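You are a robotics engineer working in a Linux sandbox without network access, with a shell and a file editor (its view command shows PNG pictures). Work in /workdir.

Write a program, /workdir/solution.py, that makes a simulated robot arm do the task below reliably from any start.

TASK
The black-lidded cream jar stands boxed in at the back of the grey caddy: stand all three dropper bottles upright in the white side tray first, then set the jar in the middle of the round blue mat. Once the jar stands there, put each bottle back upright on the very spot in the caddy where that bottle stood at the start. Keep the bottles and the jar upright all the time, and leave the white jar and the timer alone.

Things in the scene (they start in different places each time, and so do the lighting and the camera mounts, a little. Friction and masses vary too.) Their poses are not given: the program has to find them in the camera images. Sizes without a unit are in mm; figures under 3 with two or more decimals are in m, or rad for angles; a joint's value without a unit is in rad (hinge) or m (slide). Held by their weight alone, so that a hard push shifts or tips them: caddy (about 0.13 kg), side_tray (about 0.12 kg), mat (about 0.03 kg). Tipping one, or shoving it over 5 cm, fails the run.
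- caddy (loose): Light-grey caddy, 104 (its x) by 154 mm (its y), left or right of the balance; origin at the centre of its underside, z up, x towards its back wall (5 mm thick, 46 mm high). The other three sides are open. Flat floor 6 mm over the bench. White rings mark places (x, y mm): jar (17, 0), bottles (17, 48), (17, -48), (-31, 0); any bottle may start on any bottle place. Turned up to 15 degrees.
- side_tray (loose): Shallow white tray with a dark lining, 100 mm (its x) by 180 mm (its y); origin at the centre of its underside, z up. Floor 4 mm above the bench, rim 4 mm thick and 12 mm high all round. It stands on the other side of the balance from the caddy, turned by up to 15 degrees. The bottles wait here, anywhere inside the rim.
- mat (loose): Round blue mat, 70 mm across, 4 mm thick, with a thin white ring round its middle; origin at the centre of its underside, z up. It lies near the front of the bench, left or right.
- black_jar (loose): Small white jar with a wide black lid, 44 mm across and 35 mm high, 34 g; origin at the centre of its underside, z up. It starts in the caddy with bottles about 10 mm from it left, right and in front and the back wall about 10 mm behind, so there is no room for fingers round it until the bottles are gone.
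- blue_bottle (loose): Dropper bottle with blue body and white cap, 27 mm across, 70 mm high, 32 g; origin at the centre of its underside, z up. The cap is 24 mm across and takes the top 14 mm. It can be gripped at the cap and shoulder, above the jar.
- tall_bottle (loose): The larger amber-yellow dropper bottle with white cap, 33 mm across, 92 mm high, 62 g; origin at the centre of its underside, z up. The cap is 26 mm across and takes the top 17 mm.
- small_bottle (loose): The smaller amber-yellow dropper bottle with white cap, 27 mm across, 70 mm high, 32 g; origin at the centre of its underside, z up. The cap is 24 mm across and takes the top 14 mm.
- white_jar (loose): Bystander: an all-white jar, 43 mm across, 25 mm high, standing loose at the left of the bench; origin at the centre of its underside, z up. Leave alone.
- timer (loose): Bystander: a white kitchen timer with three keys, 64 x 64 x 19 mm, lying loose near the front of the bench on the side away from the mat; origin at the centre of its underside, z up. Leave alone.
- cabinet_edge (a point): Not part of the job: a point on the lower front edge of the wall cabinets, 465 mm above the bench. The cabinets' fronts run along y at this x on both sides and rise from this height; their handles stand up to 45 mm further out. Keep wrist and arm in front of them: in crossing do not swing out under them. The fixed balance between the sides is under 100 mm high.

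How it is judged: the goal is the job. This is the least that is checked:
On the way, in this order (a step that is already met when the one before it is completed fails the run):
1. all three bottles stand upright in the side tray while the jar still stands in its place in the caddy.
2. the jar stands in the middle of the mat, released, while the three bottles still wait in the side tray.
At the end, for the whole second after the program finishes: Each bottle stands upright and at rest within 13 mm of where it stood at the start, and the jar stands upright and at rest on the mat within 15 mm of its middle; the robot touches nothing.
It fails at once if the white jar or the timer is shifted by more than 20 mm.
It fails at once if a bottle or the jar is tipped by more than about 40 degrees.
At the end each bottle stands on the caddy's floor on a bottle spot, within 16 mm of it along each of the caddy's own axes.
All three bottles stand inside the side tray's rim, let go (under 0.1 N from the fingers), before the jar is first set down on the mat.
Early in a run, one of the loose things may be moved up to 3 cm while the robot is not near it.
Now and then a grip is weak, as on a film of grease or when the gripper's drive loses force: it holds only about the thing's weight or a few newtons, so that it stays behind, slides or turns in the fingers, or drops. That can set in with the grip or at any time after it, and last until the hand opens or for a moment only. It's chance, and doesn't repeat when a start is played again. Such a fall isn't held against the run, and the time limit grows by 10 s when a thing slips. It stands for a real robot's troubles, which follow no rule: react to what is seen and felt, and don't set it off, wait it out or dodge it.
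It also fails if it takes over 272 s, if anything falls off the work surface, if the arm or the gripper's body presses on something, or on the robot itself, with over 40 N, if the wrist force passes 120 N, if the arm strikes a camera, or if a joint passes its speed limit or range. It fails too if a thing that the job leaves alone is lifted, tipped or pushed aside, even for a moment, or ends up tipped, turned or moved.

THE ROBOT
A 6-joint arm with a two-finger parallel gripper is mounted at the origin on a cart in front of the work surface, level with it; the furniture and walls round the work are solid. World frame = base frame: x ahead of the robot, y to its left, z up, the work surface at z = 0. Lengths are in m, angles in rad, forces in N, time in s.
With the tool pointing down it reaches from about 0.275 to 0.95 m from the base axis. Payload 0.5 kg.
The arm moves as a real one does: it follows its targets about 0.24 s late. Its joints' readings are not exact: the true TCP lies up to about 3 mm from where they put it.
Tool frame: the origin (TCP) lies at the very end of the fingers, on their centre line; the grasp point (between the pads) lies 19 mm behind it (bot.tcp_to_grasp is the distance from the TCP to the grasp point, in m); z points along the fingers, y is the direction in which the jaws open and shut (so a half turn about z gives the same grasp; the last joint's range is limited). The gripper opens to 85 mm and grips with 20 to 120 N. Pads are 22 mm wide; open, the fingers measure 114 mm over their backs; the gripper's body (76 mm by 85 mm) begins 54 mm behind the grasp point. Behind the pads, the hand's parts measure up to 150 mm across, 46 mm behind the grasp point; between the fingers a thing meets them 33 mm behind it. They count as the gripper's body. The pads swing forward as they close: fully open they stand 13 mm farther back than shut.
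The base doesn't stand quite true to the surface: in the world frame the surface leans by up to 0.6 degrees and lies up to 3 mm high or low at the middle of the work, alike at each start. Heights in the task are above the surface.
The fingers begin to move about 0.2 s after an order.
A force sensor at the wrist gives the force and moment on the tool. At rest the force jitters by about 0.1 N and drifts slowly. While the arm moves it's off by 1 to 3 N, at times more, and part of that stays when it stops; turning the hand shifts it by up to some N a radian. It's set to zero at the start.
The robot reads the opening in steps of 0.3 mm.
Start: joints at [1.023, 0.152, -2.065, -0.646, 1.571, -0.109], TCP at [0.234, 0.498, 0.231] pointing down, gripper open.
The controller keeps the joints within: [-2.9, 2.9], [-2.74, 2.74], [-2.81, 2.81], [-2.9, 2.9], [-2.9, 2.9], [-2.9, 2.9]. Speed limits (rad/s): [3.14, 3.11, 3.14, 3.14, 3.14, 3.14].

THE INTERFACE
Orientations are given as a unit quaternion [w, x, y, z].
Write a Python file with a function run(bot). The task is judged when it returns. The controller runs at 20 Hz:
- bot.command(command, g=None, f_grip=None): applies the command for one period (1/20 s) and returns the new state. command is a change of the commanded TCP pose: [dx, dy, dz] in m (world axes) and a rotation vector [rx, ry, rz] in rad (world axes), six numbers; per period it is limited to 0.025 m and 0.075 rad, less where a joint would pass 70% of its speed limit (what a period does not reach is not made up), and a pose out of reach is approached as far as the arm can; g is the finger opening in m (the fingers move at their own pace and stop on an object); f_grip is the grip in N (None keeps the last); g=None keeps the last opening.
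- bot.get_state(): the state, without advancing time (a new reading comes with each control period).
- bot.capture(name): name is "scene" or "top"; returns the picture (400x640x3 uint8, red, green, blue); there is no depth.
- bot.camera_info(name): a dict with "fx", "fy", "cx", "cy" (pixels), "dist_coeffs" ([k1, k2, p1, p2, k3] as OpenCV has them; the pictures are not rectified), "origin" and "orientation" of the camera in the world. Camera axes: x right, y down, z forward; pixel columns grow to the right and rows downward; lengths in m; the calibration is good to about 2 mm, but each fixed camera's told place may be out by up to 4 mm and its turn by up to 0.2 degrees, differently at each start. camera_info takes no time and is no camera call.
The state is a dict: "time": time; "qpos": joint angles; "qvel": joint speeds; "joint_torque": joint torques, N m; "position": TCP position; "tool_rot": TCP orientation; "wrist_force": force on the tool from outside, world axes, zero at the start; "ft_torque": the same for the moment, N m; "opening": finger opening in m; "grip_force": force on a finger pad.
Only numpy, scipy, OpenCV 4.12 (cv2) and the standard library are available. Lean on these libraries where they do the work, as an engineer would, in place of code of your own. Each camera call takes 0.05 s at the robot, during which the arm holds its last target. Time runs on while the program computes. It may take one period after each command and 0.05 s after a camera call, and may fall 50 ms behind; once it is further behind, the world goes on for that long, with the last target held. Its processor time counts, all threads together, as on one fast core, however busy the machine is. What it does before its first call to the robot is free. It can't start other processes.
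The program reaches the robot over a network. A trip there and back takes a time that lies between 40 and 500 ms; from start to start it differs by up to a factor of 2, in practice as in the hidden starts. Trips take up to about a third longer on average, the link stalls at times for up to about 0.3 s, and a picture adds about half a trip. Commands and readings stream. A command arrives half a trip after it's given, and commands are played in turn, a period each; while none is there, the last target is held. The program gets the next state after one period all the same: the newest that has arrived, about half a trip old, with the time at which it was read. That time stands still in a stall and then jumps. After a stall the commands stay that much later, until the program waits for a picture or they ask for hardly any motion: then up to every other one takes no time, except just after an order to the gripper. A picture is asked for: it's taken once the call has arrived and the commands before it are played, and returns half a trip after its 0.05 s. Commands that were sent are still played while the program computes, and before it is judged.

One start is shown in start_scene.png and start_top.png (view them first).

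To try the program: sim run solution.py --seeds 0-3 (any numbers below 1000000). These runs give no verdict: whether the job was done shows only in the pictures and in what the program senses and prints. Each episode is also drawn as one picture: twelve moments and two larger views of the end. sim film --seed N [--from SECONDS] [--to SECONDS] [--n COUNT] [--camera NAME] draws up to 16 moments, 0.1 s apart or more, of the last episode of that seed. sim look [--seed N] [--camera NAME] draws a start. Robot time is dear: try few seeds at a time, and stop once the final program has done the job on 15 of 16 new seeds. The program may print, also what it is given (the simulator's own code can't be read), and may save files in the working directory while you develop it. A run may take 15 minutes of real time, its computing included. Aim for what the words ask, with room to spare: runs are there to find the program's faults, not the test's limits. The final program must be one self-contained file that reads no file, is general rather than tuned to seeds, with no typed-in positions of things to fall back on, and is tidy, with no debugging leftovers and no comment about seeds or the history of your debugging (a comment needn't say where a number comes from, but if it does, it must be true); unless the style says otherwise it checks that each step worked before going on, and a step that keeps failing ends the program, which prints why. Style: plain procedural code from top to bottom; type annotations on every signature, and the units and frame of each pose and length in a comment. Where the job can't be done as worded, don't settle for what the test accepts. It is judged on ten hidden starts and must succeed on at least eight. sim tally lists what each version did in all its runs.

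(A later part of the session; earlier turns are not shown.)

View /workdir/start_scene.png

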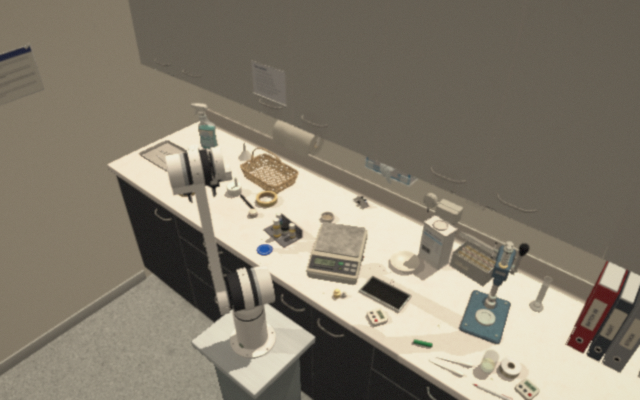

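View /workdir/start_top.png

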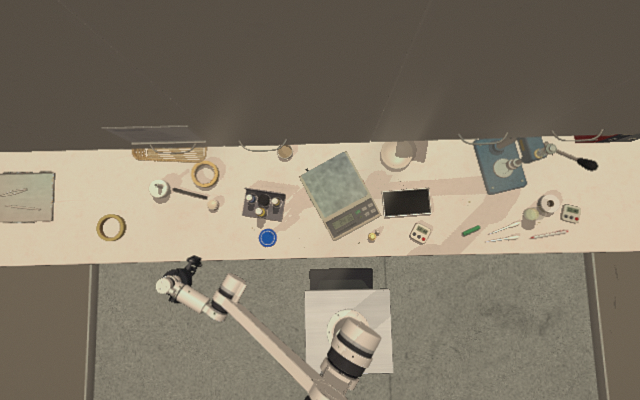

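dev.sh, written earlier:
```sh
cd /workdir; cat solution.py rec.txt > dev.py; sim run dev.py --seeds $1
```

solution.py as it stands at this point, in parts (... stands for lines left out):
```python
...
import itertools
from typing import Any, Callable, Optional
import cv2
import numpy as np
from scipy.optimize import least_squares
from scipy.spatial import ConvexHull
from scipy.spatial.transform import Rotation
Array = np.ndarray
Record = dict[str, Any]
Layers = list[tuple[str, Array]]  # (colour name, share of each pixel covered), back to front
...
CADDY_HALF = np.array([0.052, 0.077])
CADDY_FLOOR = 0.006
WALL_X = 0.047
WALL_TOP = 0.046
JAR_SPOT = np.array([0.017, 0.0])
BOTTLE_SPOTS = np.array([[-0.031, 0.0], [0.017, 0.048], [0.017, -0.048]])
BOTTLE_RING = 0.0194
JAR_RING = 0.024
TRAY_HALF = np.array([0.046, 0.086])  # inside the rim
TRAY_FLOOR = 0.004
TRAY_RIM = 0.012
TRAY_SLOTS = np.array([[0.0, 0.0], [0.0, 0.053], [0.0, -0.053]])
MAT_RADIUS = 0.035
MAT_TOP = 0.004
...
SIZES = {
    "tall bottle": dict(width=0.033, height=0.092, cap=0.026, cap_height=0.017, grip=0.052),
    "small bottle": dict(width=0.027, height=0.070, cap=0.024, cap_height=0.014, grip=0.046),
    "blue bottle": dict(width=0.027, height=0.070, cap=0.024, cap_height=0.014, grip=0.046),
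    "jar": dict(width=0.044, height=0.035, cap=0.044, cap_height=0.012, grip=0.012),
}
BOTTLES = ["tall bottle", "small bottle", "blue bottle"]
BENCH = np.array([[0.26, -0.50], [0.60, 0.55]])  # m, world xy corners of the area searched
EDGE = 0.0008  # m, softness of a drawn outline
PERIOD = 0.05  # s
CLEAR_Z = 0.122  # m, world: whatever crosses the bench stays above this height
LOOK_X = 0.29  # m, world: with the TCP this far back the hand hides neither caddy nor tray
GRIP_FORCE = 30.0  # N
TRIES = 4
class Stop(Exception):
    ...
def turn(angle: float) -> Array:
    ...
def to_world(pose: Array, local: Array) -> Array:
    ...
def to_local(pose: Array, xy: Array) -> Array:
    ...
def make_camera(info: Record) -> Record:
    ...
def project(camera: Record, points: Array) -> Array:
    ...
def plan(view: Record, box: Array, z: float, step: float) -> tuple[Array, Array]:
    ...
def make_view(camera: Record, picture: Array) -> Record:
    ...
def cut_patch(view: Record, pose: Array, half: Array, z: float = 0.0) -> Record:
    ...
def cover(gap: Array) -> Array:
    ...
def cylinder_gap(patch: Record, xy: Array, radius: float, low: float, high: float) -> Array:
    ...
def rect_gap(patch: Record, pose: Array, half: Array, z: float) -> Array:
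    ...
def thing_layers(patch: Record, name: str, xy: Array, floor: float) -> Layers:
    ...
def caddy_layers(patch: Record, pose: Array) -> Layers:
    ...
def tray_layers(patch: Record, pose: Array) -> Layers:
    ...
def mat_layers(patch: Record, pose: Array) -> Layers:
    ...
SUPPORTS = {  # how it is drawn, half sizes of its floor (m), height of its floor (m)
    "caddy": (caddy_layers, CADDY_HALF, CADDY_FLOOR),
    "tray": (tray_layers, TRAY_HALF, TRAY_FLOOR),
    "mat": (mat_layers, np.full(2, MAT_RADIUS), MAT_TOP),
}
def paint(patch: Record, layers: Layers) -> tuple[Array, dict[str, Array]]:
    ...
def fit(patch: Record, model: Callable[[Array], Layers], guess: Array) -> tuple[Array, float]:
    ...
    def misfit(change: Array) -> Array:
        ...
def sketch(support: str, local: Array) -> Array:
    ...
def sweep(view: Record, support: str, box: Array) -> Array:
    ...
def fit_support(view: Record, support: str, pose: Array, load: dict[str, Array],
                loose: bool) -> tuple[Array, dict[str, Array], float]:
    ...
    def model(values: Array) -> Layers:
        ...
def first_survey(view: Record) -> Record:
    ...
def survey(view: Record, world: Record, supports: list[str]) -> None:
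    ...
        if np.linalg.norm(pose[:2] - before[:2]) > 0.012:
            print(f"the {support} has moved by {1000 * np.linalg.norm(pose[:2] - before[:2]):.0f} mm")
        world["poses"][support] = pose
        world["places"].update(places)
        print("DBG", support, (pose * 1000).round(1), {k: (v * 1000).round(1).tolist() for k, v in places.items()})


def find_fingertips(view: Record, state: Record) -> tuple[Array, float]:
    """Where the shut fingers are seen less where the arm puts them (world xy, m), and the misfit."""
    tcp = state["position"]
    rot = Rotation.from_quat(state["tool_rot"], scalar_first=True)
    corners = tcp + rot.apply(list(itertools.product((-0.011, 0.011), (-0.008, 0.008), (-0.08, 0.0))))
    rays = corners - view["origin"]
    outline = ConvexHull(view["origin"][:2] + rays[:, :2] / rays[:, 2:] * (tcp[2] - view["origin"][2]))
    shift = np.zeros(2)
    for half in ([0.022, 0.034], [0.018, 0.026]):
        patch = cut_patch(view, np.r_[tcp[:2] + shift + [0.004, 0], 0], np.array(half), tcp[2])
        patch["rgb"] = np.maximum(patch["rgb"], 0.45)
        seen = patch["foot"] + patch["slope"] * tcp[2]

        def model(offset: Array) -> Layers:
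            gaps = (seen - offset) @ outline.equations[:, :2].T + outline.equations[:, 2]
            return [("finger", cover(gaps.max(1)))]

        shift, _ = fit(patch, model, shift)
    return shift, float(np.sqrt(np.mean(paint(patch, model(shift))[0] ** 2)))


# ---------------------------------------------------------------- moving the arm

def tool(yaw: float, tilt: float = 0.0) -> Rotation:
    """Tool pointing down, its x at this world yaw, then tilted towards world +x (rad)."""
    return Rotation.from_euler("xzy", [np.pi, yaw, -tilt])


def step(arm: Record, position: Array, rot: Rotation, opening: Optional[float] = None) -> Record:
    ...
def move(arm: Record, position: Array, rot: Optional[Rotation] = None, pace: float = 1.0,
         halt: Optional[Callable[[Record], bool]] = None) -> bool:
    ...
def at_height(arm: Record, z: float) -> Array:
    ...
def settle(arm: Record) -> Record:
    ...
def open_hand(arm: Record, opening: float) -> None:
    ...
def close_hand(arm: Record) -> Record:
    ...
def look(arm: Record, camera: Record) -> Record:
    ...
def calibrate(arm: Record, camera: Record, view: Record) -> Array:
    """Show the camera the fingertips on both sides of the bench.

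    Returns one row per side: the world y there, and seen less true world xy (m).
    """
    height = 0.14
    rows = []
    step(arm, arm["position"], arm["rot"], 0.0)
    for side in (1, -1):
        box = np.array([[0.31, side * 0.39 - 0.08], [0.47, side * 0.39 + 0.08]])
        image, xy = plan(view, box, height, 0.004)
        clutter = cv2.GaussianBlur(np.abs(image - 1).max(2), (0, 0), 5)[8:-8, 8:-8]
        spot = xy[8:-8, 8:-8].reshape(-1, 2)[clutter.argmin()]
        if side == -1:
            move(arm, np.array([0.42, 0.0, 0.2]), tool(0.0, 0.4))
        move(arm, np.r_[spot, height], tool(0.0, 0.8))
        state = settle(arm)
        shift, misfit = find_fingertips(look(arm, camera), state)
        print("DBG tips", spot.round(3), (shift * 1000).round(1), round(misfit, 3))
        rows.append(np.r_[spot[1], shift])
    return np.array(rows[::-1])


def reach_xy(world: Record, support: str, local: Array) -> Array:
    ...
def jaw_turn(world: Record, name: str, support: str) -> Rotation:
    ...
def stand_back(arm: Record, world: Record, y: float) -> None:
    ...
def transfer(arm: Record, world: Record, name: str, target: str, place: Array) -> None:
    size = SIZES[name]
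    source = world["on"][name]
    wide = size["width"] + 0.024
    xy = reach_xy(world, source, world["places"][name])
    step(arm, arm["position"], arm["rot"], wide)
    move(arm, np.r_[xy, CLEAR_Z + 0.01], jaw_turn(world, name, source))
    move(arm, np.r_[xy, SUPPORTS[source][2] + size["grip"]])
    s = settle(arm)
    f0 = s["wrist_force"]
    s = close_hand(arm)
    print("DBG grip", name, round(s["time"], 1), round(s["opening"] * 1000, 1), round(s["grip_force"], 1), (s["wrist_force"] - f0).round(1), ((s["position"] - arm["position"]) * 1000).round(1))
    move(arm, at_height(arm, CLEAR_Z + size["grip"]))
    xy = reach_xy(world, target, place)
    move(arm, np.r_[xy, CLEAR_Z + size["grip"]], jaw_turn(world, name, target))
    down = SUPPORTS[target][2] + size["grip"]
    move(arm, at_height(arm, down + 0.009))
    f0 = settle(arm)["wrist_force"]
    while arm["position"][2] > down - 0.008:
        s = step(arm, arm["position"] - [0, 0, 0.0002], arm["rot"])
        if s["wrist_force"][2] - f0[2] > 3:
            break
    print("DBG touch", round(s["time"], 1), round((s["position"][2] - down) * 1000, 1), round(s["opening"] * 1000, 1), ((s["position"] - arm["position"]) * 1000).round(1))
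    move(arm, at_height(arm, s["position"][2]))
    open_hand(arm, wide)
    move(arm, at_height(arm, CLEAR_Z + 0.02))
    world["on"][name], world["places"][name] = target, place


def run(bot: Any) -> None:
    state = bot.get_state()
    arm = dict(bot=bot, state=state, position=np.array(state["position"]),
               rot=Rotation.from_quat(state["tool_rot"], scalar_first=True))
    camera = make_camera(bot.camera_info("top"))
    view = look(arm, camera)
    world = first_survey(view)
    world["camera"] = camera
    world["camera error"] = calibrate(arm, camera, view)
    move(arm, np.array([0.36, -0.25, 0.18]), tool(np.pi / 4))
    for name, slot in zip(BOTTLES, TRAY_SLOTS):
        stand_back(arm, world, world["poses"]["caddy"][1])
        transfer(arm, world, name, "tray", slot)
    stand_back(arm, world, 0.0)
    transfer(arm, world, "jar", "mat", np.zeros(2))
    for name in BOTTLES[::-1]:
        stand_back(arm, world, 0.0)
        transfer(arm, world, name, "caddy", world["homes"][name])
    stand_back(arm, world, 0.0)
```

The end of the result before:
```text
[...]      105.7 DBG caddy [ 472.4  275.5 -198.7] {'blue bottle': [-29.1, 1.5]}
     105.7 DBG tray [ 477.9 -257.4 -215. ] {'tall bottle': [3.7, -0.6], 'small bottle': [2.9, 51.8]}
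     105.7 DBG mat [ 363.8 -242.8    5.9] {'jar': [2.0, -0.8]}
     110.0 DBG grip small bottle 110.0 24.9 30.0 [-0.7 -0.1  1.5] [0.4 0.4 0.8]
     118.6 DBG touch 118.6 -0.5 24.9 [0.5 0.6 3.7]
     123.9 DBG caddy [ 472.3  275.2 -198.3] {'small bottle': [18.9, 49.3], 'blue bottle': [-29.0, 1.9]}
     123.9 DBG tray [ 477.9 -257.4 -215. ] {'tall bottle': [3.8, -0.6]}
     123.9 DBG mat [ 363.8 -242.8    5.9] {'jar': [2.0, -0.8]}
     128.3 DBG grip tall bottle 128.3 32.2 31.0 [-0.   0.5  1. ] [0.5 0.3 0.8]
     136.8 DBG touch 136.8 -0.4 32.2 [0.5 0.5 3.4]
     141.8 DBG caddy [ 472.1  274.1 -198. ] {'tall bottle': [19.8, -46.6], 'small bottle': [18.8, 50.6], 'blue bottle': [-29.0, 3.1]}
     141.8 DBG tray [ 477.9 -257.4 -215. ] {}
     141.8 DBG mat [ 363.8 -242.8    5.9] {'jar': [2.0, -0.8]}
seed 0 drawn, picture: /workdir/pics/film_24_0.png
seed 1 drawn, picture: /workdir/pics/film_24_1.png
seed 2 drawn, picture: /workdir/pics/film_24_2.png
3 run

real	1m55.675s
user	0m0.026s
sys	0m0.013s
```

```bash
cd /workdir; python3 - <<'E'
s=open('solution.py').read()
s=s.replace("(-0.08, 0.0))))","(-0.08, -0.003))))")
s=s.replace('''    down = SUPPORTS[target][2] + size["grip"]
''','''    if arm["state"]["opening"] < 0.015:
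        move(arm, np.array([LOOK_X, 0, 0.2])); settle(arm); arm["bot"].capture("top"); arm["bot"].capture("scene")
        raise Stop("lost")
    down = SUPPORTS[target][2] + size["grip"]
''')
open('solution.py','w').write(s)
E
cat > an.py <<'E'
import pickle,sys,glob,numpy as np,os
for f in sorted(glob.glob('data/r_*.pkl'),key=os.path.getmtime)[-int(sys.argv[1]):]:
    L=pickle.load(open(f,'rb')); S=L['steps']
    i=0; print(f, S[-1][2]['time'])
    gs=[k for k,(c,g,s) in enumerate(S) if g is not None]+[len(S)]
    for a,b in zip(gs,gs[1:]):
        if S[a][1]==0 and S[a][2]['time']>12:
            o=np.array([s['opening'] for _,_,s in S[a:b]])*1e3; F=np.array([s['grip_force'] for _,_,s in S[a:b]])
            k=30
            if len(o)>k and (np.ptp(o[k:])>0.7 or F[k:].min()<22):
                print('  event at',S[a][2]['time'])
                last=None
                for _,_,s in S[a:b]:
                    cur=(round(s['opening']*1e3,1),round(s['grip_force']/3))
                    if cur!=last: print('    %.2f'%s['time'],(s['position']*1e3).round(),cur[0],round(s['grip_force'],1),s['wrist_force'].round(1))
                    last=cur
E
bash dev.sh 3-10 > o1.txt; grep -E "seed|LOG|peaks|tips|moved|Stop|Error" o1.txt; python3 an.py 11
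```

```text
seed 3: ran (152.05 s, 1.54 s of it while the program computed)
  peaks (forces smoothed over 0.04 s; joint_speed as a share of its limit): {'wrist_N': 25.84, 'joint_speed': 0.35}
    LOG 81490_25224
       4.7 DBG tips [0.418 0.394] [-1.6 -2. ] 0.151
      10.0 DBG tips [ 0.342 -0.342] [ 1.4 -2.2] 0.165
      14.3 the tray has moved by 18 mm
seed 4: ran (146.22 s, 1.5 s of it while the program computed)
  peaks (forces smoothed over 0.04 s; joint_speed as a share of its limit): {'wrist_N': 19.58, 'joint_speed': 0.35}
    LOG 87045_25224
       4.0 DBG tips [0.434 0.406] [-5.1 -1. ] 0.115
       9.2 DBG tips [ 0.342 -0.342] [-4.7  6. ] 0.124
      13.2 the tray has moved by 18 mm
seed 5: ran (152.19 s, 1.71 s of it while the program computed)
  peaks (forces smoothed over 0.04 s; joint_speed as a share of its limit): {'wrist_N': 21.09, 'joint_speed': 0.33}
    LOG 87665_25224
       4.6 DBG tips [0.342 0.426] [ 1.1 -4.4] 0.14
      10.0 DBG tips [ 0.342 -0.342] [0.1 2.4] 0.095
      14.2 the tray has moved by 24 mm
seed 6: ran (143.02 s, 1.67 s of it while the program computed)
  peaks (forces smoothed over 0.04 s; joint_speed as a share of its limit): {'wrist_N': 19.73, 'joint_speed': 0.45}
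    LOG 68441_25224
       4.3 DBG tips [0.342 0.342] [-0.5 -2.7] 0.114
       9.2 DBG tips [ 0.362 -0.342] [2.5 1.3] 0.117
      14.6 the tray has moved by 22 mm
seed 7: ran (143.55 s, 1.59 s of it while the program computed)
  peaks (forces smoothed over 0.04 s; joint_speed as a share of its limit): {'wrist_N': 19.39, 'joint_speed': 0.38}
    LOG 98527_25330
       4.3 DBG tips [0.342 0.35 ] [ 1.9 -4.5] 0.158
       9.1 DBG tips [ 0.378 -0.342] [4.4 3.6] 0.107
      70.0 the mat has moved by 22 mm
seed 8: ran (152.72 s, 1.44 s of it while the program computed)
  peaks (forces smoothed over 0.04 s; joint_speed as a share of its limit): {'wrist_N': 24.72, 'joint_speed': 0.47}
    LOG 95047_25333
       4.9 DBG tips [0.342 0.342] [-3.2 -1.2] 0.119
      10.3 DBG tips [ 0.422 -0.438] [-0.8  1.7] 0.121
      16.4 the tray has moved by 18 mm
seed 9: ran (147.52 s, 2.05 s of it while the program computed)
  peaks (forces smoothed over 0.04 s; joint_speed as a share of its limit): {'wrist_N': 20.82, 'joint_speed': 0.35}
    LOG 81749_25336
       4.5 DBG tips [0.426 0.398] [5.1 0.3] 0.106
       9.7 DBG tips [ 0.402 -0.342] [5.2 3.8] 0.113
      14.1 the tray has moved by 23 mm
seed 10: ran (146.23 s, 1.44 s of it while the program computed)
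  peaks (forces smoothed over 0.04 s; joint_speed as a share of its limit): {'wrist_N': 19.7, 'joint_speed': 0.42}
    LOG 85143_25340
       4.1 DBG tips [0.418 0.39 ] [ 3.7 -1.2] 0.102
       9.2 DBG tips [ 0.362 -0.342] [0.6 4.3] 0.108
      14.8 the mat has moved by 17 mm
seed 3 drawn, picture: /workdir/pics/film_32_3.png
seed 4 drawn, picture: /workdir/pics/film_32_4.png
seed 5 drawn, picture: /workdir/pics/film_32_5.png
seed 6 drawn, picture: /workdir/pics/film_32_6.png
seed 7 drawn, picture: /workdir/pics/film_32_7.png
seed 8 drawn, picture: /workdir/pics/film_32_8.png
seed 9 drawn, picture: /workdir/pics/film_32_9.png
seed 10 drawn, picture: /workdir/pics/film_32_10.png
data/r_82052_25043.pkl 141.1667
data/r_00007_25043.pkl 147.775
data/r_88554_25043.pkl 151.5083
data/r_68441_25224.pkl 140.825
data/r_87045_25224.pkl 143.9917
data/r_81490_25224.pkl 149.5083
data/r_87665_25224.pkl 149.7333
  event at 77.3083
    77.31 [ 480. -287.   20.] 68.1 0.0 [ 1.6 -0.9 -0.1]
    77.93 [ 480. -287.   19.] 65.5 0.0 [ 1.6 -0.4 -0.4]
    78.06 [ 480. -287.   19.] 47.4 0.0 [ 1.5 -0.2 -0.3]
    78.11 [ 480. -287.   19.] 43.0 31.0 [ 2.9 -0.7  4.8]
    78.45 [ 480. -287.   19.] 43.0 27.5 [ 1.9 -0.1  1.1]
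    78.47 [ 480. -287.   19.] 43.2 23.7 [ 1.9 -0.5  0.8]
    78.51 [ 480. -287.   19.] 43.2 22.0 [ 1.9 -0.7  0. ]
    88.38 [354. 303.  12.] 43.2 22.6 [ 1.6 -0.5  2.3]
data/r_98527_25330.pkl 141.2167
data/r_81749_25336.pkl 145.0
data/r_95047_25333.pkl 150.35
data/r_85143_25340.pkl 143.9583
  event at 73.125
    73.12 [495. 268.  20.] 68.1 0.0 [0.8 0.8 0.6]
    73.64 [495. 268.  19.] 62.1 0.0 [0.8 0.2 0.1]
    73.69 [495. 268.  19.] 55.0 0.0 [0.7 0.6 0.2]
    73.75 [495. 268.  19.] 46.1 0.0 [0.7 0.7 0.1]
    73.80 [495. 268.  19.] 43.0 31.0 [1.1 0.4 2. ]
    74.06 [495. 268.  19.] 43.2 17.5 [ 0.3  0.5 -0.6]
    74.12 [495. 268.  19.] 43.5 14.5 [ 1.   0.9 -0. ]
```

```bash
cd /workdir; grep -E "seed.*ran|touch|grip" o1.txt | awk '/seed/{printf "\n%s %s",$1,$2} /touch/{printf " t%s",$5} /grip/{printf " | %s", ($4=="jar")?$6:$7}'; echo; awk '/seed.*ran/{print $1,$2} /tips/{print} /tray.*tall.*small.*blue/{if(!(k++%2))print} /caddy.*tall.*small.*blue/{print} /mat.*jar/{if(!(m++%4))print}' o1.txt | cut -c1-170
cat > v5.py <<'E'
from solution import *
import pickle,glob,os
O=[]
for f in sorted(glob.glob('data/r_*.pkl'),key=os.path.getmtime):
    L=pickle.load(open(f,'rb')); cam=make_camera(L['top']); r=[]
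    for n,im,s in L['pics'][1:3]:
        v=make_view(cam,im); sh,m=find_fingertips(v,s); p=s['position']
        o,xy=plan(v,p[:2]+np.array([[-.06],[.04]])+[0,.01],p[2],0.0005); o=(o[...,::-1]*220).clip(0,255).astype('u1')
        q=(p[:2]+sh-xy[0,0])/0.0005; cv2.circle(o,(int(q[1]),int(q[0])),3,(0,0,255),-1); o=o[::-1,::-1].copy(); cv2.putText(o,f[7:12]+' %.2f'%m,(0,15),0,.5,(255,0,0)); r.append(o[:200,:200])
    O.append(np.hstack(r))
while len(O)%4: O.append(O[0]*0)
cv2.imwrite('t.png',np.vstack([np.hstack(O[i:i+4]) for i in range(0,len(O),4)]))
E
python3 v5.py
```

View /workdir/t.png

```text

seed 3: | 32.2 t-0.8 | 24.9 t-0.5 | 24.9 t-0.5 | 43.0 t-1.1 | 24.9 t2.2 | 24.9 t2.3 | 32.2 t2.7
seed 4: | 32.2 t-0.7 | 24.9 t-0.7 | 24.9 t-0.3 | 43.0 t-1.0 | 24.9 t2.1 | 24.9 t2.5 | 32.2 t2.6
seed 5: | 32.2 t-0.2 | 24.9 t-0.7 | 24.9 t-0.4 | 43.0 t-4.4 | 24.9 t2.2 | 24.9 t2.5 | 32.2 t2.1
seed 6: | 32.2 t2.1 | 24.9 t2.1 | 24.9 t2.5 | 43.0 t1.6 | 24.9 t-0.8 | 24.9 t-0.4 | 32.2 t-0.3
seed 7: | 32.2 t-0.5 | 24.9 t-0.6 | 24.9 t-0.7 | 43.0 t0.5 | 24.9 t2.5 | 24.9 t2.4 | 32.2 t2.3
seed 8: | 32.2 t2.6 | 24.9 t2.4 | 24.9 t2.4 | 43.0 t0.4 | 24.9 t-0.7 | 24.9 t-0.7 | 32.2 t-0.9
seed 9: | 32.2 t-0.4 | 24.9 t-1.0 | 24.9 t-0.3 | 43.0 t0.2 | 24.9 t2.0 | 24.9 t2.7 | 32.2 t2.2
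seed 10: | 32.2 t2.7 | 24.9 t2.2 | 24.9 t2.5 | 43.0 t-5.1 | 24.9 t-0.5 | 24.9 t-0.3 | 32.2 t-0.7
seed 3:
       4.7 DBG tips [0.418 0.394] [-1.6 -2. ] 0.151
      10.0 DBG tips [ 0.342 -0.342] [ 1.4 -2.2] 0.165
      14.3 DBG caddy [ 466.7 -287.3   38.7] {'tall bottle': [15.6, -48.1], 'small bottle': [-29.8, -3.1], 'blue bottle': [16.4, 48.0], 'jar': [15.6, 0.4]}
      73.3 DBG tray [ 446.   267.6 -159.3] {'tall bottle': [0.1, 0.3], 'small bottle': [0.1, 55.0], 'blue bottle': [-0.1, -51.2]}
      93.8 DBG mat [348.5 270.8   5.3] {'jar': [2.3, -1.0]}
     150.3 DBG caddy [ 466.7 -287.4   39.1] {'tall bottle': [19.1, -48.8], 'small bottle': [-28.8, -2.0], 'blue bottle': [19.4, 46.1]}
seed 4:
       4.0 DBG tips [0.434 0.406] [-5.1 -1. ] 0.115
       9.2 DBG tips [ 0.342 -0.342] [-4.7  6. ] 0.124
      13.2 DBG caddy [ 460.9 -298.8  -69.1] {'tall bottle': [18.7, -48.9], 'small bottle': [16.6, 47.1], 'blue bottle': [-28.5, 0.2], 'jar': [16.5, 1.9]}
      69.9 DBG tray [463.8 284.5 182.2] {'tall bottle': [0.9, 4.8], 'small bottle': [1.3, 58.1], 'blue bottle': [1.1, -47.6]}
      89.7 DBG mat [349.3 244.8  18. ] {'jar': [2.6, 1.6]}
     144.7 DBG caddy [ 460.9 -298.9  -68.8] {'tall bottle': [17.9, -53.3], 'small bottle': [18.1, 42.5], 'blue bottle': [-30.0, -5.9]}
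seed 5:
       4.6 DBG tips [0.342 0.426] [ 1.1 -4.4] 0.14
      10.0 DBG tips [ 0.342 -0.342] [0.1 2.4] 0.095
      14.2 DBG caddy [ 464.  -285.9 -104.3] {'tall bottle': [-29.1, -0.3], 'small bottle': [15.7, -48.4], 'blue bottle': [16.2, 47.1], 'jar': [15.6, 1.7]}
      73.2 DBG tray [ 495.6  293.9 -219.4] {'tall bottle': [-3.2, 4.2], 'small bottle': [-3.7, 57.0], 'blue bottle': [-2.7, -49.2]}
      94.3 DBG mat [354.7 298.8  42. ] {'jar': [-0.7, 3.5]}
     150.6 DBG caddy [ 464.  -286.4 -106.2] {'tall bottle': [-30.5, -4.1], 'small bottle': [18.3, -52.9], 'blue bottle': [17.9, 43.7]}
seed 6:
       4.3 DBG tips [0.342 0.342] [-0.5 -2.7] 0.114
       9.2 DBG tips [ 0.362 -0.342] [2.5 1.3] 0.117
      14.6 DBG caddy [473.  275.2 -58.9] {'tall bottle': [17.0, -47.3], 'small bottle': [17.5, 50.1], 'blue bottle': [-28.6, -0.4], 'jar': [16.7, -0.2]}
      67.9 DBG tray [ 464.8 -278.6  -79.8] {'tall bottle': [1.8, -4.2], 'small bottle': [1.7, 48.1], 'blue bottle': [1.9, -58.3]}
      86.1 DBG mat [ 349.8 -244.7   30.1] {'jar': [2.5, 0.1]}
     141.5 DBG caddy [473.  275.2 -58.8] {'tall bottle': [17.8, -44.0], 'small bottle': [17.4, 52.9], 'blue bottle': [-30.5, 5.2]}
seed 7:
       4.3 DBG tips [0.342 0.35 ] [ 1.9 -4.5] 0.158
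       9.1 DBG tips [ 0.378 -0.342] [4.4 3.6] 0.107
      13.2 DBG caddy [ 469.  -272.8  117.4] {'tall bottle': [16.6, 46.8], 'small bottle': [-31.1, -0.5], 'blue bottle': [17.9, -50.2], 'jar': [17.4, 1.1]}
      70.0 DBG tray [475.1 311.5 180.5] {'tall bottle': [0.2, 6.3], 'small bottle': [0.6, 60.8], 'blue bottle': [0.5, -45.2]}
      87.6 DBG mat [ 376.7 -292.6    7.7] {'jar': [1.7, 0.6]}
     142.0 DBG caddy [ 469.1 -273.   117.8] {'tall bottle': [17.9, 41.0], 'small bottle': [-30.1, -8.6], 'blue bottle': [18.5, -57.1]}
seed 8:
       4.9 DBG tips [0.342 0.342] [-3.2 -1.2] 0.119
      10.3 DBG tips [ 0.422 -0.438] [-0.8  1.7] 0.121
      16.4 DBG caddy [469.4 317.8 139.5] {'tall bottle': [-31.0, 1.5], 'small bottle': [16.4, 48.7], 'blue bottle': [16.1, -47.4], 'jar': [16.2, -0.3]}
      73.8 DBG tray [ 493.6 -283.7  -58.5] {'tall bottle': [1.6, -2.7], 'small bottle': [1.3, 50.6], 'blue bottle': [0.6, -55.7]}
      92.0 DBG mat [350.4 261.2 -18. ] {'jar': [2.5, 1.8]}
     151.1 DBG caddy [469.4 317.9 139.2] {'tall bottle': [-28.8, 2.4], 'small bottle': [19.7, 50.0], 'blue bottle': [19.4, -46.0]}
seed 9:
       4.5 DBG tips [0.426 0.398] [5.1 0.3] 0.106
       9.7 DBG tips [ 0.402 -0.342] [5.2 3.8] 0.113
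      14.1 DBG caddy [ 477.3 -240.7  138.4] {'tall bottle': [-27.5, 1.1], 'small bottle': [20.1, -49.3], 'blue bottle': [21.8, 47.5], 'jar': [19.5, 0.6]}
      71.7 DBG tray [471.3 295.5 196.9] {'tall bottle': [0.7, 3.0], 'small bottle': [1.2, 56.6], 'blue bottle': [1.0, -49.8]}
      89.8 DBG mat [ 353.  -253.7  -20.1] {'jar': [1.2, 1.2]}
     145.9 DBG caddy [ 477.1 -240.8  139.1] {'tall bottle': [-28.3, -4.1], 'small bottle': [20.2, -52.6], 'blue bottle': [21.0, 43.4]}
seed 10:
       4.1 DBG tips [0.418 0.39 ] [ 3.7 -1.2] 0.102
       9.2 DBG tips [ 0.362 -0.342] [0.6 4.3] 0.108
      14.8 DBG caddy [ 479.8  271.  -169.8] {'tall bottle': [-30.1, -0.6], 'small bottle': [19.0, 48.1], 'blue bottle': [15.8, -47.6], 'jar': [18.1, -0.6]}
      68.4 DBG tray [ 472.7 -306.4  164.2] {'tall bottle': [1.5, -3.1], 'small bottle': [1.1, 49.9], 'blue bottle': [1.0, -56.3]}
      88.8 DBG mat [ 338.2 -249.1   48.6] {'jar': [5.1, 4.9]}
     144.7 DBG caddy [ 479.8  271.  -170.3] {'tall bottle': [-35.2, 2.8], 'small bottle': [12.8, 50.4], 'blue bottle': [14.1, -44.6]}
```

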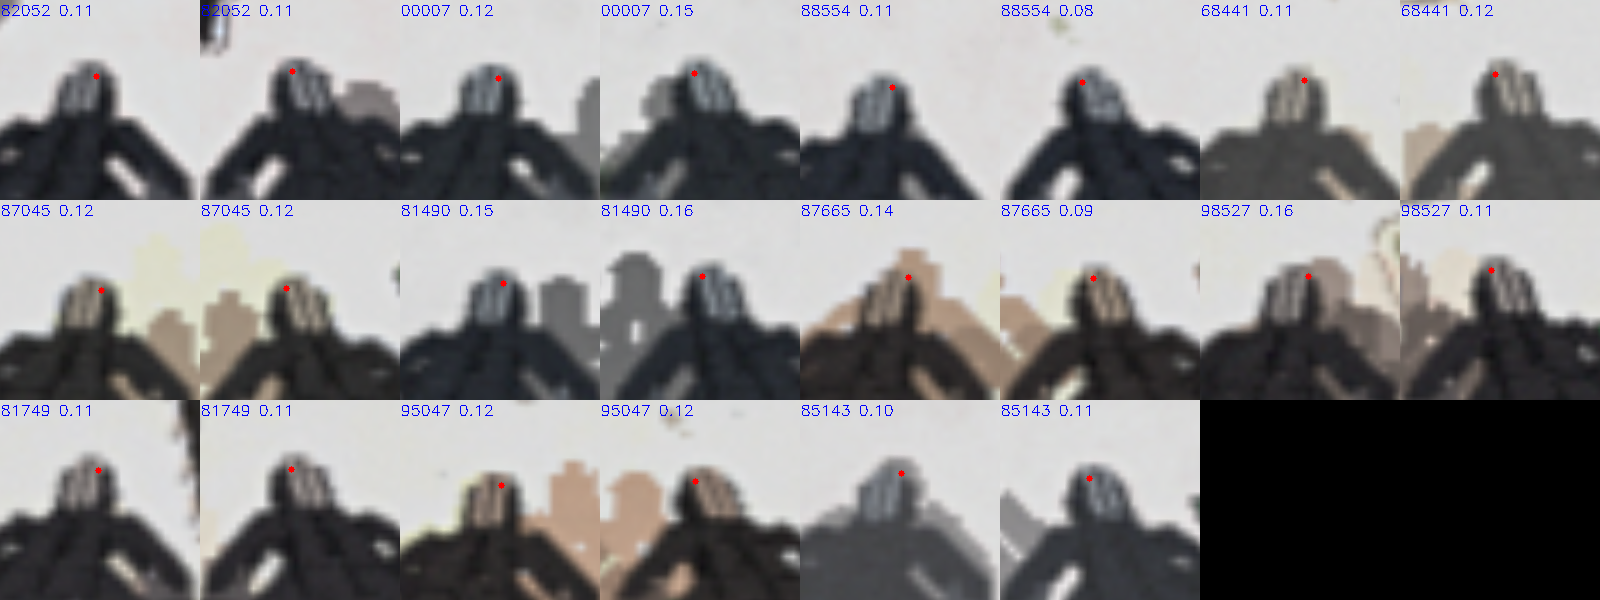

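```bash
cd /workdir; cat > v6.py <<'E'
from solution import *
import pickle,glob,os
O=[];M=[]
for f in sorted(glob.glob('data/r_*.pkl'),key=os.path.getmtime):
    L=pickle.load(open(f,'rb')); cam=make_camera(L['top']); r=[]
    for n,im,s in L['pics'][1:3]:
        v=make_view(cam,im); rot=Rotation.from_quat(s['tool_rot'],scalar_first=True)
        Z,Y=np.meshgrid(np.arange(.02,-.14,-.001),np.arange(-.1,.1,.001),indexing='ij')
        P=s['position']+rot.apply(np.stack([0*Z,Y,Z],-1).reshape(-1,3)).reshape(*Z.shape,3)
        o=cv2.remap(v['image'],project(v,P).astype('f4'),None,cv2.INTER_LINEAR).mean(2)
        b=np.median(o[70:110,80:120]); k=np.clip((b+0.22-o)/0.16,0,1); M.append(k)
        r.append(np.vstack([o,k]))
    O.append(np.hstack(r))
while len(O)%4: O.append(O[0]*0)
cv2.imwrite('t.png',(np.vstack([np.hstack(O[i:i+4]) for i in range(0,len(O),4)])*230).clip(0,255).astype('u1'))
m=np.hstack([M[0],M[1]]); m=cv2.resize((m*200).astype('u1'),None,fx=4,fy=4); m[::40]=255; m[:,::40]=255; cv2.imwrite('s.png',m)
E
python3 v6.py
```

View /workdir/t.png

View /workdir/s.png

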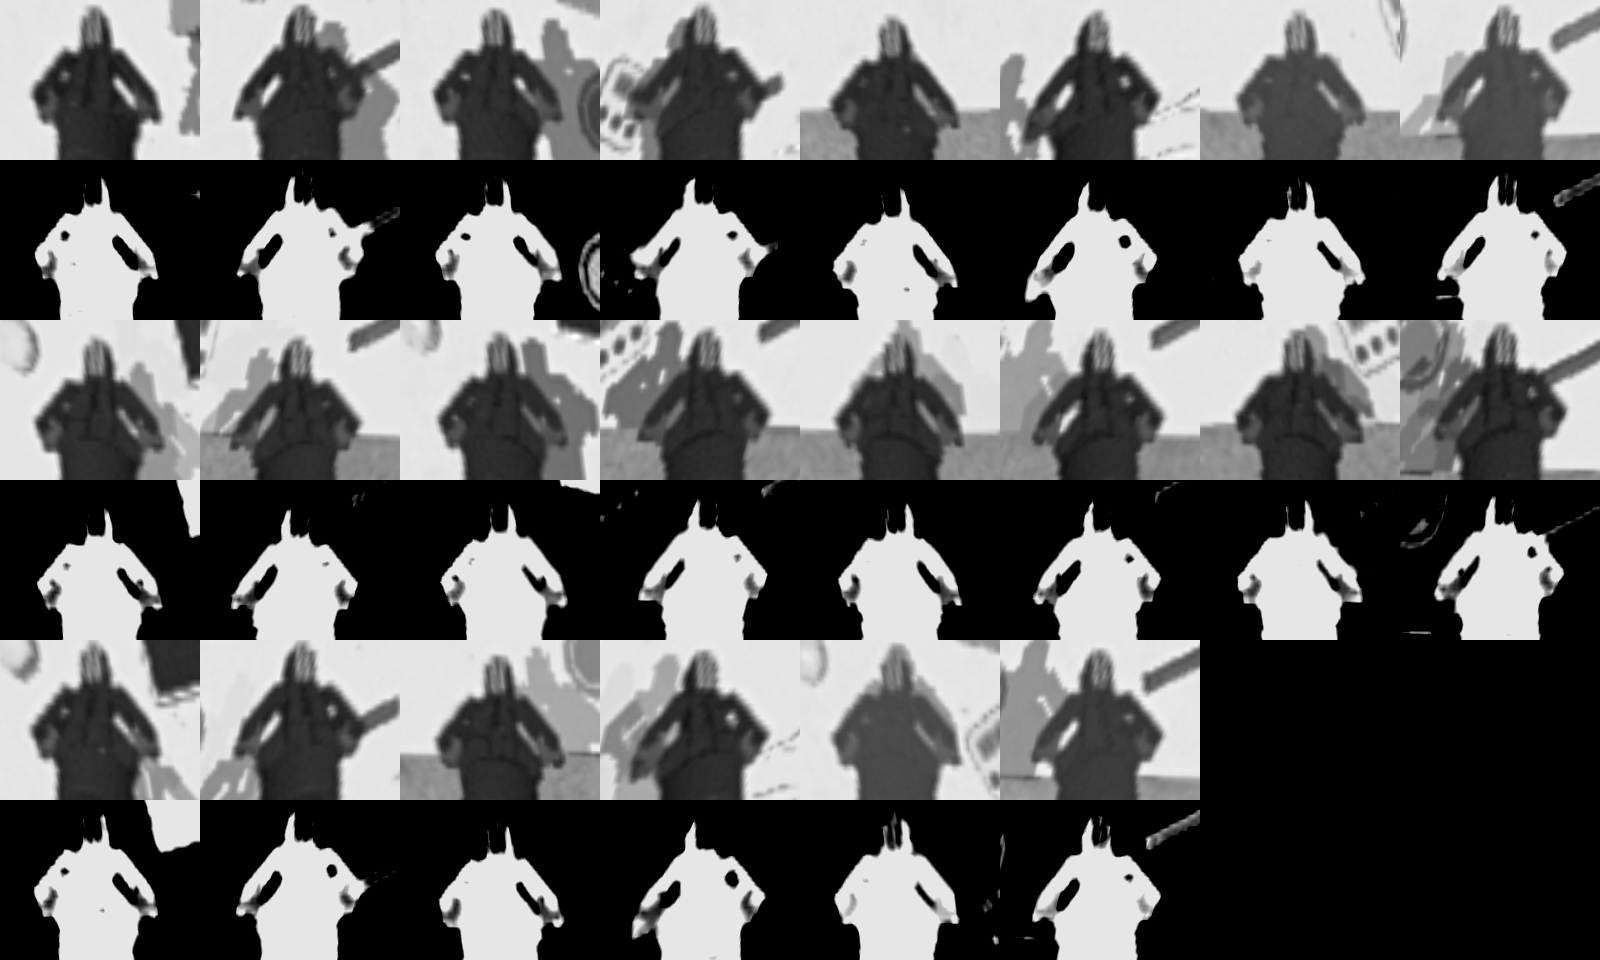

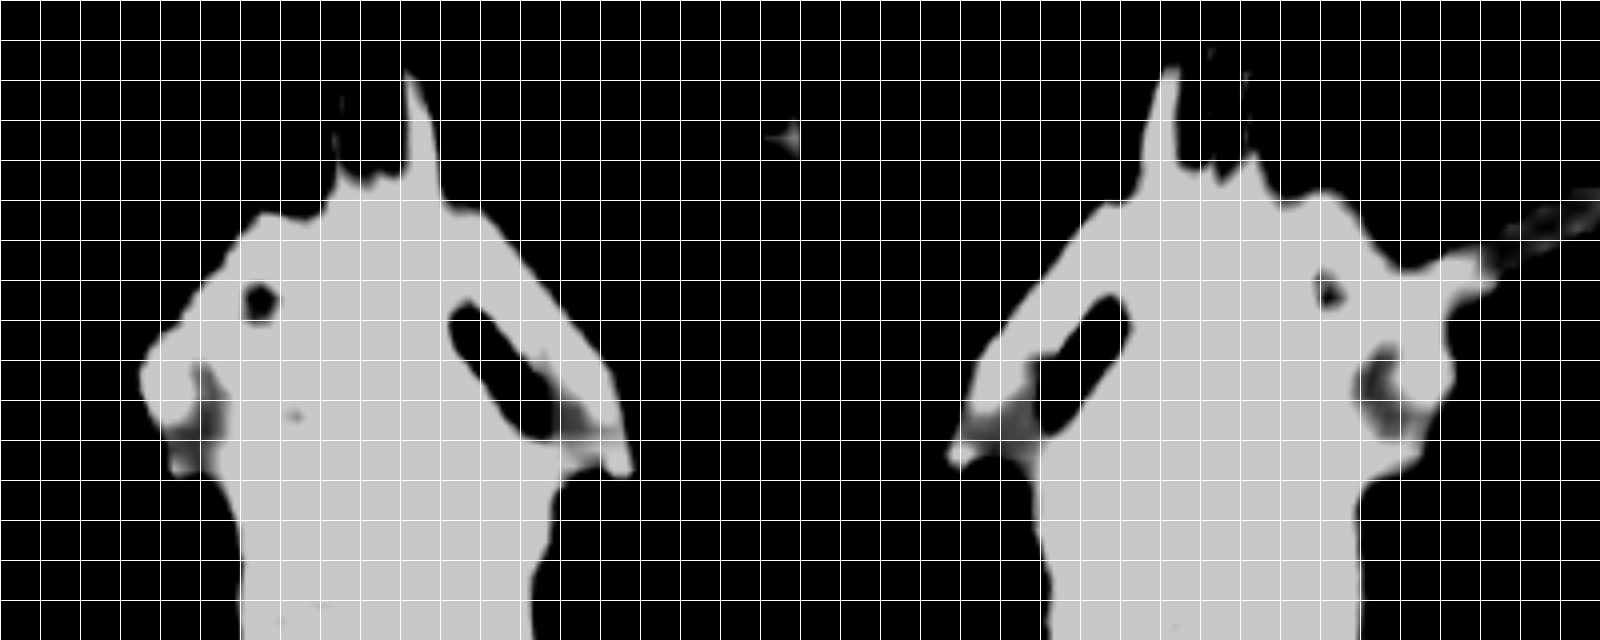

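```bash
cd /workdir; python3 - <<'E'
s=open('solution.py').read()
a=s.index("def find_fingertips"); b=s.index("# ---------------------------------------------------------------- moving the arm")
s=s[:a]+'''def find_hand(view: Record, state: Record) -> tuple[Array, float]:
    """Where the shut hand is seen less where the arm puts it (world xy, m), and the match's score."""
    step = 0.0005
    tcp, rot = state["position"], Rotation.from_quat(state["tool_rot"], scalar_first=True)
    corner, border = np.array([-0.085, -0.135]), 32  # tool yz (m) of the first cell; cells searched
    y, z = np.meshgrid(corner[0] + step * np.arange(340), corner[1] + step * np.arange(270))
    points = tcp + np.dstack([0 * y, y, z]) @ rot.as_matrix().T
    grey = cv2.remap(view["image"], project(view, points).astype(np.float32), None, cv2.INTER_LINEAR).mean(2)
    black = np.median(grey[(np.abs(y) < 0.02) & (np.abs(z + 0.07) < 0.02)])
    blackness = np.clip((black + 0.22 - grey) / 0.16, 0, 1).astype(np.float32)
    outline = np.round((np.vstack([HAND_OUTLINE, HAND_OUTLINE[::-1] * [-1, 1]]) - corner) / step).astype(np.int32)
    shape = cv2.GaussianBlur(cv2.fillPoly(np.zeros_like(blackness), [outline], 1.0), (0, 0), 3)
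    band = cv2.polylines(np.zeros_like(blackness), [outline], True, 1.0, 20)
    inner = np.s_[border:-border, border:-border]
    misfit, _, cell, _ = cv2.minMaxLoc(cv2.matchTemplate(blackness, shape[inner], cv2.TM_SQDIFF, mask=band[inner]))
    ray = tcp + rot.apply(np.r_[0, (np.array(cell) - border) * step]) - view["origin"]
    seen = view["origin"] + ray * (tcp[2] - view["origin"][2]) / ray[2]
    return (seen - tcp)[:2], misfit / band[inner].sum()


'''+s[b:]
s=s.replace('''
BENCH = ''','''# Half of the shut hand's black outline as it is shown to the camera: tool (y, z), m.
HAND_OUTLINE = np.array([[0.014, -0.023], [0.015, -0.031], [0.026, -0.032], [0.058, -0.070],
                         [0.058, -0.090], [0.041, -0.097], [0.038, -0.135]])

BENCH = ''',1)
a=s.index("        image, xy = plan(view, box, height"); b=s.index("        rows.append")
s=s[:a]+'''        spot = np.array([0.42, side * 0.36, height])
        if side == -1:
            move(arm, np.array([0.42, 0.0, 0.2]), tool(0.0, 0.4))
        facing = Rotation.align_vectors(spot - camera["origin"], [0, 0, -1])[0]
        move(arm, spot, facing * tool(0.0, 0.75))
        state = settle(arm)
        shift, misfit = find_hand(look(arm, camera), state)
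        print("DBG tips", spot.round(3), (shift * 1000).round(1), round(misfit, 3), state["qpos"].round(2))
'''+s[b:]
s=s.replace("        box = np.array([[0.31, side * 0.39 - 0.08], [0.47, side * 0.39 + 0.08]])\n","")
open('solution.py','w').write(s)
s=s.replace('    move(arm, np.array([0.36, -0.25, 0.18])','    return\n    move(arm, np.array([0.36, -0.25, 0.18])')
open('cal.py','w').write(s+open('rec.txt').read().replace('data/r_','data/c_'))
E
sim run cal.py --seeds 3-10 | grep -v -e drawn -e printed; sed -i 's#data/r_#data/c_#' v6.py; python3 v6.py
```

View /workdir/t.png

```text
seed 3: ran (11.46 s, 0.37 s of it while the program computed)
  peaks (forces smoothed over 0.04 s; joint_speed as a share of its limit): {'wrist_N': 0.8, 'joint_speed': 0.41}
    LOG 81490_25567
       4.7 DBG tips [0.42 0.36 0.14] [-3.4 -4.1] 0.093 [ 0.75  0.71 -2.38 -2.26  1.16  0.67]
       9.9 DBG tips [ 0.42 -0.36  0.14] [ 0.  -2.1] 0.111 [-1.01  0.7  -2.42 -2.25  2.1  -0.94]
seed 4: ran (10.68 s, 0.3 s of it while the program computed)
  peaks (forces smoothed over 0.04 s; joint_speed as a share of its limit): {'wrist_N': 0.58, 'joint_speed': 0.39}
    LOG 87045_25567
       4.3 DBG tips [0.42 0.36 0.14] [-7.2  1. ] 0.09 [ 0.75  0.71 -2.38 -2.25  1.16  0.67]
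       9.2 DBG tips [ 0.42 -0.36  0.14] [-7.2  4.3] 0.1 [-1.01  0.71 -2.42 -2.26  2.1  -0.94]
seed 5: ran (11.48 s, 0.44 s of it while the program computed)
  peaks (forces smoothed over 0.04 s; joint_speed as a share of its limit): {'wrist_N': 0.62, 'joint_speed': 0.41}
    LOG 87665_25567
       4.9 DBG tips [0.42 0.36 0.14] [-3.4  0.5] 0.087 [ 0.76  0.72 -2.37 -2.27  1.15  0.66]
      10.0 DBG tips [ 0.42 -0.36  0.14] [-3.5  2.7] 0.1 [-1.02  0.72 -2.42 -2.28  2.11 -0.93]
seed 6: ran (10.78 s, 0.57 s of it while the program computed)
  peaks (forces smoothed over 0.04 s; joint_speed as a share of its limit): {'wrist_N': 0.59, 'joint_speed': 0.41}
    LOG 68441_25567
       4.5 DBG tips [0.42 0.36 0.14] [-3.1 -0.5] 0.086 [ 0.76  0.72 -2.37 -2.28  1.16  0.67]
       9.3 DBG tips [ 0.42 -0.36  0.14] [ 1.  -1.1] 0.129 [-1.02  0.71 -2.42 -2.25  2.12 -0.93]
seed 7: ran (10.74 s, 0.32 s of it while the program computed)
  peaks (forces smoothed over 0.04 s; joint_speed as a share of its limit): {'wrist_N': 0.62, 'joint_speed': 0.41}
    LOG 98527_25577
       4.3 DBG tips [0.42 0.36 0.14] [-2.1 -0. ] 0.116 [ 0.76  0.71 -2.38 -2.25  1.16  0.67]
       9.3 DBG tips [ 0.42 -0.36  0.14] [1.7 2.6] 0.15 [-1.01  0.71 -2.42 -2.27  2.09 -0.94]
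seed 8: ran (11.64 s, 0.4 s of it while the program computed)
  peaks (forces smoothed over 0.04 s; joint_speed as a share of its limit): {'wrist_N': 0.65, 'joint_speed': 0.41}
    LOG 95047_25577
       5.0 DBG tips [0.42 0.36 0.14] [-4.5 -0. ] 0.08 [ 0.76  0.72 -2.37 -2.27  1.14  0.66]
      10.2 DBG tips [ 0.42 -0.36  0.14] [-2.4  1.1] 0.121 [-1.02  0.72 -2.42 -2.29  2.11 -0.93]
seed 9: ran (11.34 s, 0.44 s of it while the program computed)
  peaks (forces smoothed over 0.04 s; joint_speed as a share of its limit): {'wrist_N': 0.62, 'joint_speed': 0.41}
    LOG 81749_25578
       4.7 DBG tips [0.42 0.36 0.14] [1.4 2.6] 0.086 [ 0.76  0.72 -2.37 -2.28  1.15  0.66]
       9.9 DBG tips [ 0.42 -0.36  0.14] [2.7 2.6] 0.097 [-1.02  0.72 -2.42 -2.28  2.12 -0.93]
seed 10: ran (10.79 s, 0.44 s of it while the program computed)
  peaks (forces smoothed over 0.04 s; joint_speed as a share of its limit): {'wrist_N': 0.74, 'joint_speed': 0.41}
    LOG 85143_25578
       4.4 DBG tips [0.42 0.36 0.14] [-1.  3.] 0.11 [ 0.76  0.72 -2.37 -2.26  1.15  0.67]
       9.3 DBG tips [ 0.42 -0.36  0.14] [-1.1  4.2] 0.115 [-1.02  0.71 -2.42 -2.26  2.11 -0.93]
8 run
```

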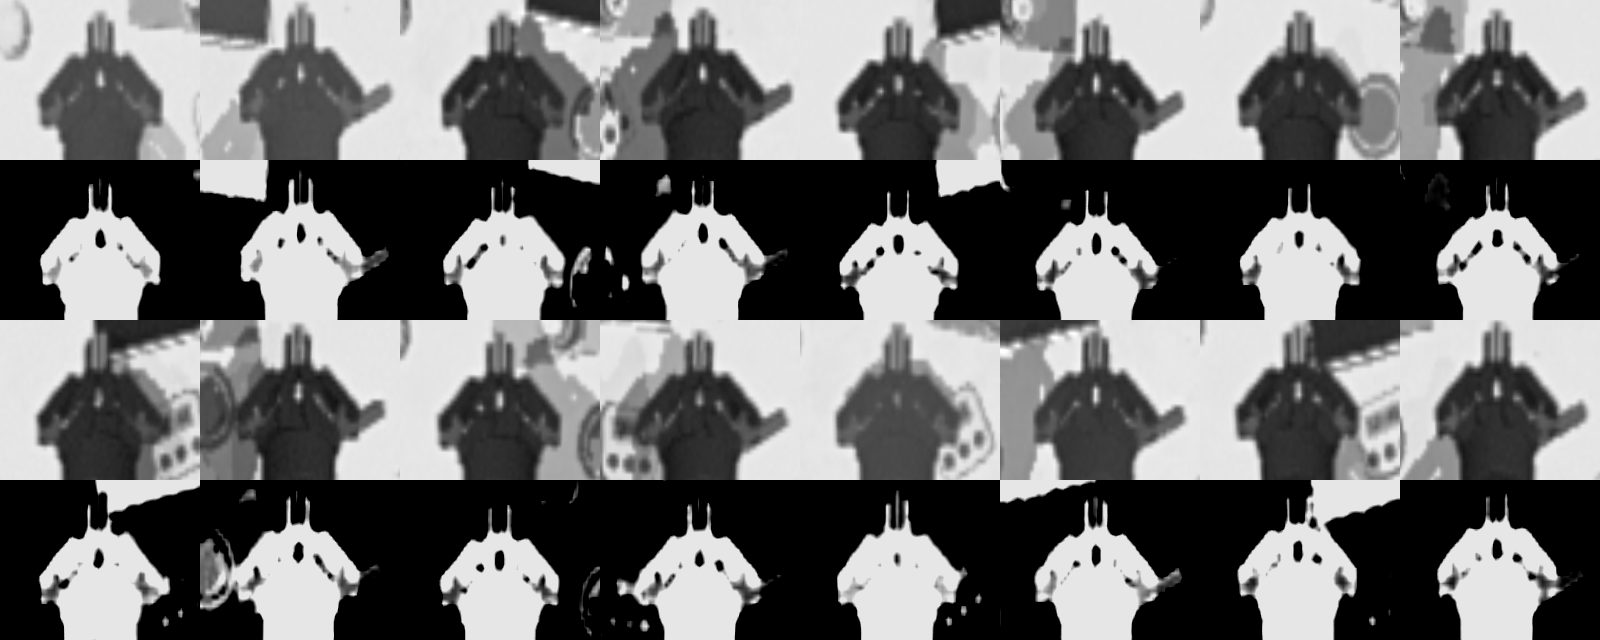

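```bash
cd /workdir; cat > v7.py <<'E'
from solution import *
import solution,pickle,glob,os
np.set_printoptions(precision=1,suppress=True,linewidth=200)
ref={};A=[];K=[]
for f in sorted(glob.glob('data/c_*.pkl')):
    L=pickle.load(open(f,'rb')); cam=make_camera(L['top']); row=[]
    v0=make_view(cam,L['pics'][0][1])
    for (n,im,s),box in zip(L['pics'][1:3],([[.29,.78],[.45,.98]],[[.29,-.72],[.42,-.42]])):
        v=make_view(cam,im); sh,m=find_hand(v,s); row+=list(sh*1e3)
        rot=Rotation.from_quat(s['tool_rot'],scalar_first=True)
        Z,Y=np.meshgrid(np.arange(.02,-.14,-.001),np.arange(-.1,.1001,.001),indexing='ij')
        P=s['position']+np.r_[sh,0]+rot.apply(np.stack([0*Z,Y,Z],-1).reshape(-1,3)).reshape(*Z.shape,3)
        o=cv2.remap(v['image'],project(v,P).astype('f4'),None,cv2.INTER_LINEAR).mean(2)
        b=np.median(o[70:110,80:120]); K.append(np.clip((b+0.22-o)/0.16,0,1))
    o=plan(v0,np.array([[.33,-.12],[.5,.13]]),0.04,0.001)[0].mean(2); ref.setdefault(0,o)
    _,w=cv2.findTransformECC(ref[0],o,np.eye(2,3,dtype='f4'),cv2.MOTION_TRANSLATION,(3,100,1e-6),None,9)
    A.append(row+list(w[::-1,2])); print(f,np.array(A[-1]))
A=np.array(A); d=(A[:,:2]+A[:,2:4])/2-A[:,4:]; print(d-d.mean(0),d.std(0))
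k=np.mean(K,0); k=(k+k[:,::-1])/2
for i in range(35,160,4): print(20-i,np.nonzero(k[i]>.5)[0].max()-100,end=' | ')
E
python3 v7.py
```

```text
data/c_68441_25567.pkl [-3.4 -0.5  1.4 -0.5  0.  -0. ]
data/c_81490_25567.pkl [-3.4 -3.6  0.  -1.6 -2.1 -2.1]
data/c_81749_25578.pkl [1.4 2.6 3.  3.6 4.1 3.5]
data/c_85143_25578.pkl [-1.   3.1 -1.1  4.7 -1.3  4.5]
data/c_87045_25567.pkl [-7.2  1.5 -7.3  4.8 -6.8  3.1]
data/c_87665_25567.pkl [-3.4  0.5 -3.1  3.7 -2.6  2.4]
data/c_95047_25577.pkl [-4.5  0.5 -2.4  1.6 -2.8  1.2]
data/c_98527_25577.pkl [-2.1  0.5  2.   3.1  0.7  2.4]
[[-0.4 -0.2]
 [ 1.  -0.1]
 [-1.3 -0. ]
 [ 0.9 -0.2]
 [ 0.2  0.4]
 [-0.1  0.1]
 [-0.1  0.2]
 [-0.2 -0.2]] [0.7 0.2]
-15 11 | -19 11 | -23 11 | -27 12 | -31 13 | -35 30 | -39 34 | -43 37 | -47 40 | -51 43 | -55 47 | -59 50 | -63 53 | -67 56 | -71 59 | -75 60 | -79 60 | -83 59 | -87 58 | -91 57 | -95 58 | -99 56 | -103 42 | -107 40 | -111 39 | -115 38 | -119 36 | -123 35 | -127 35 | -131 35 | -135 35 | -139 35 |
```

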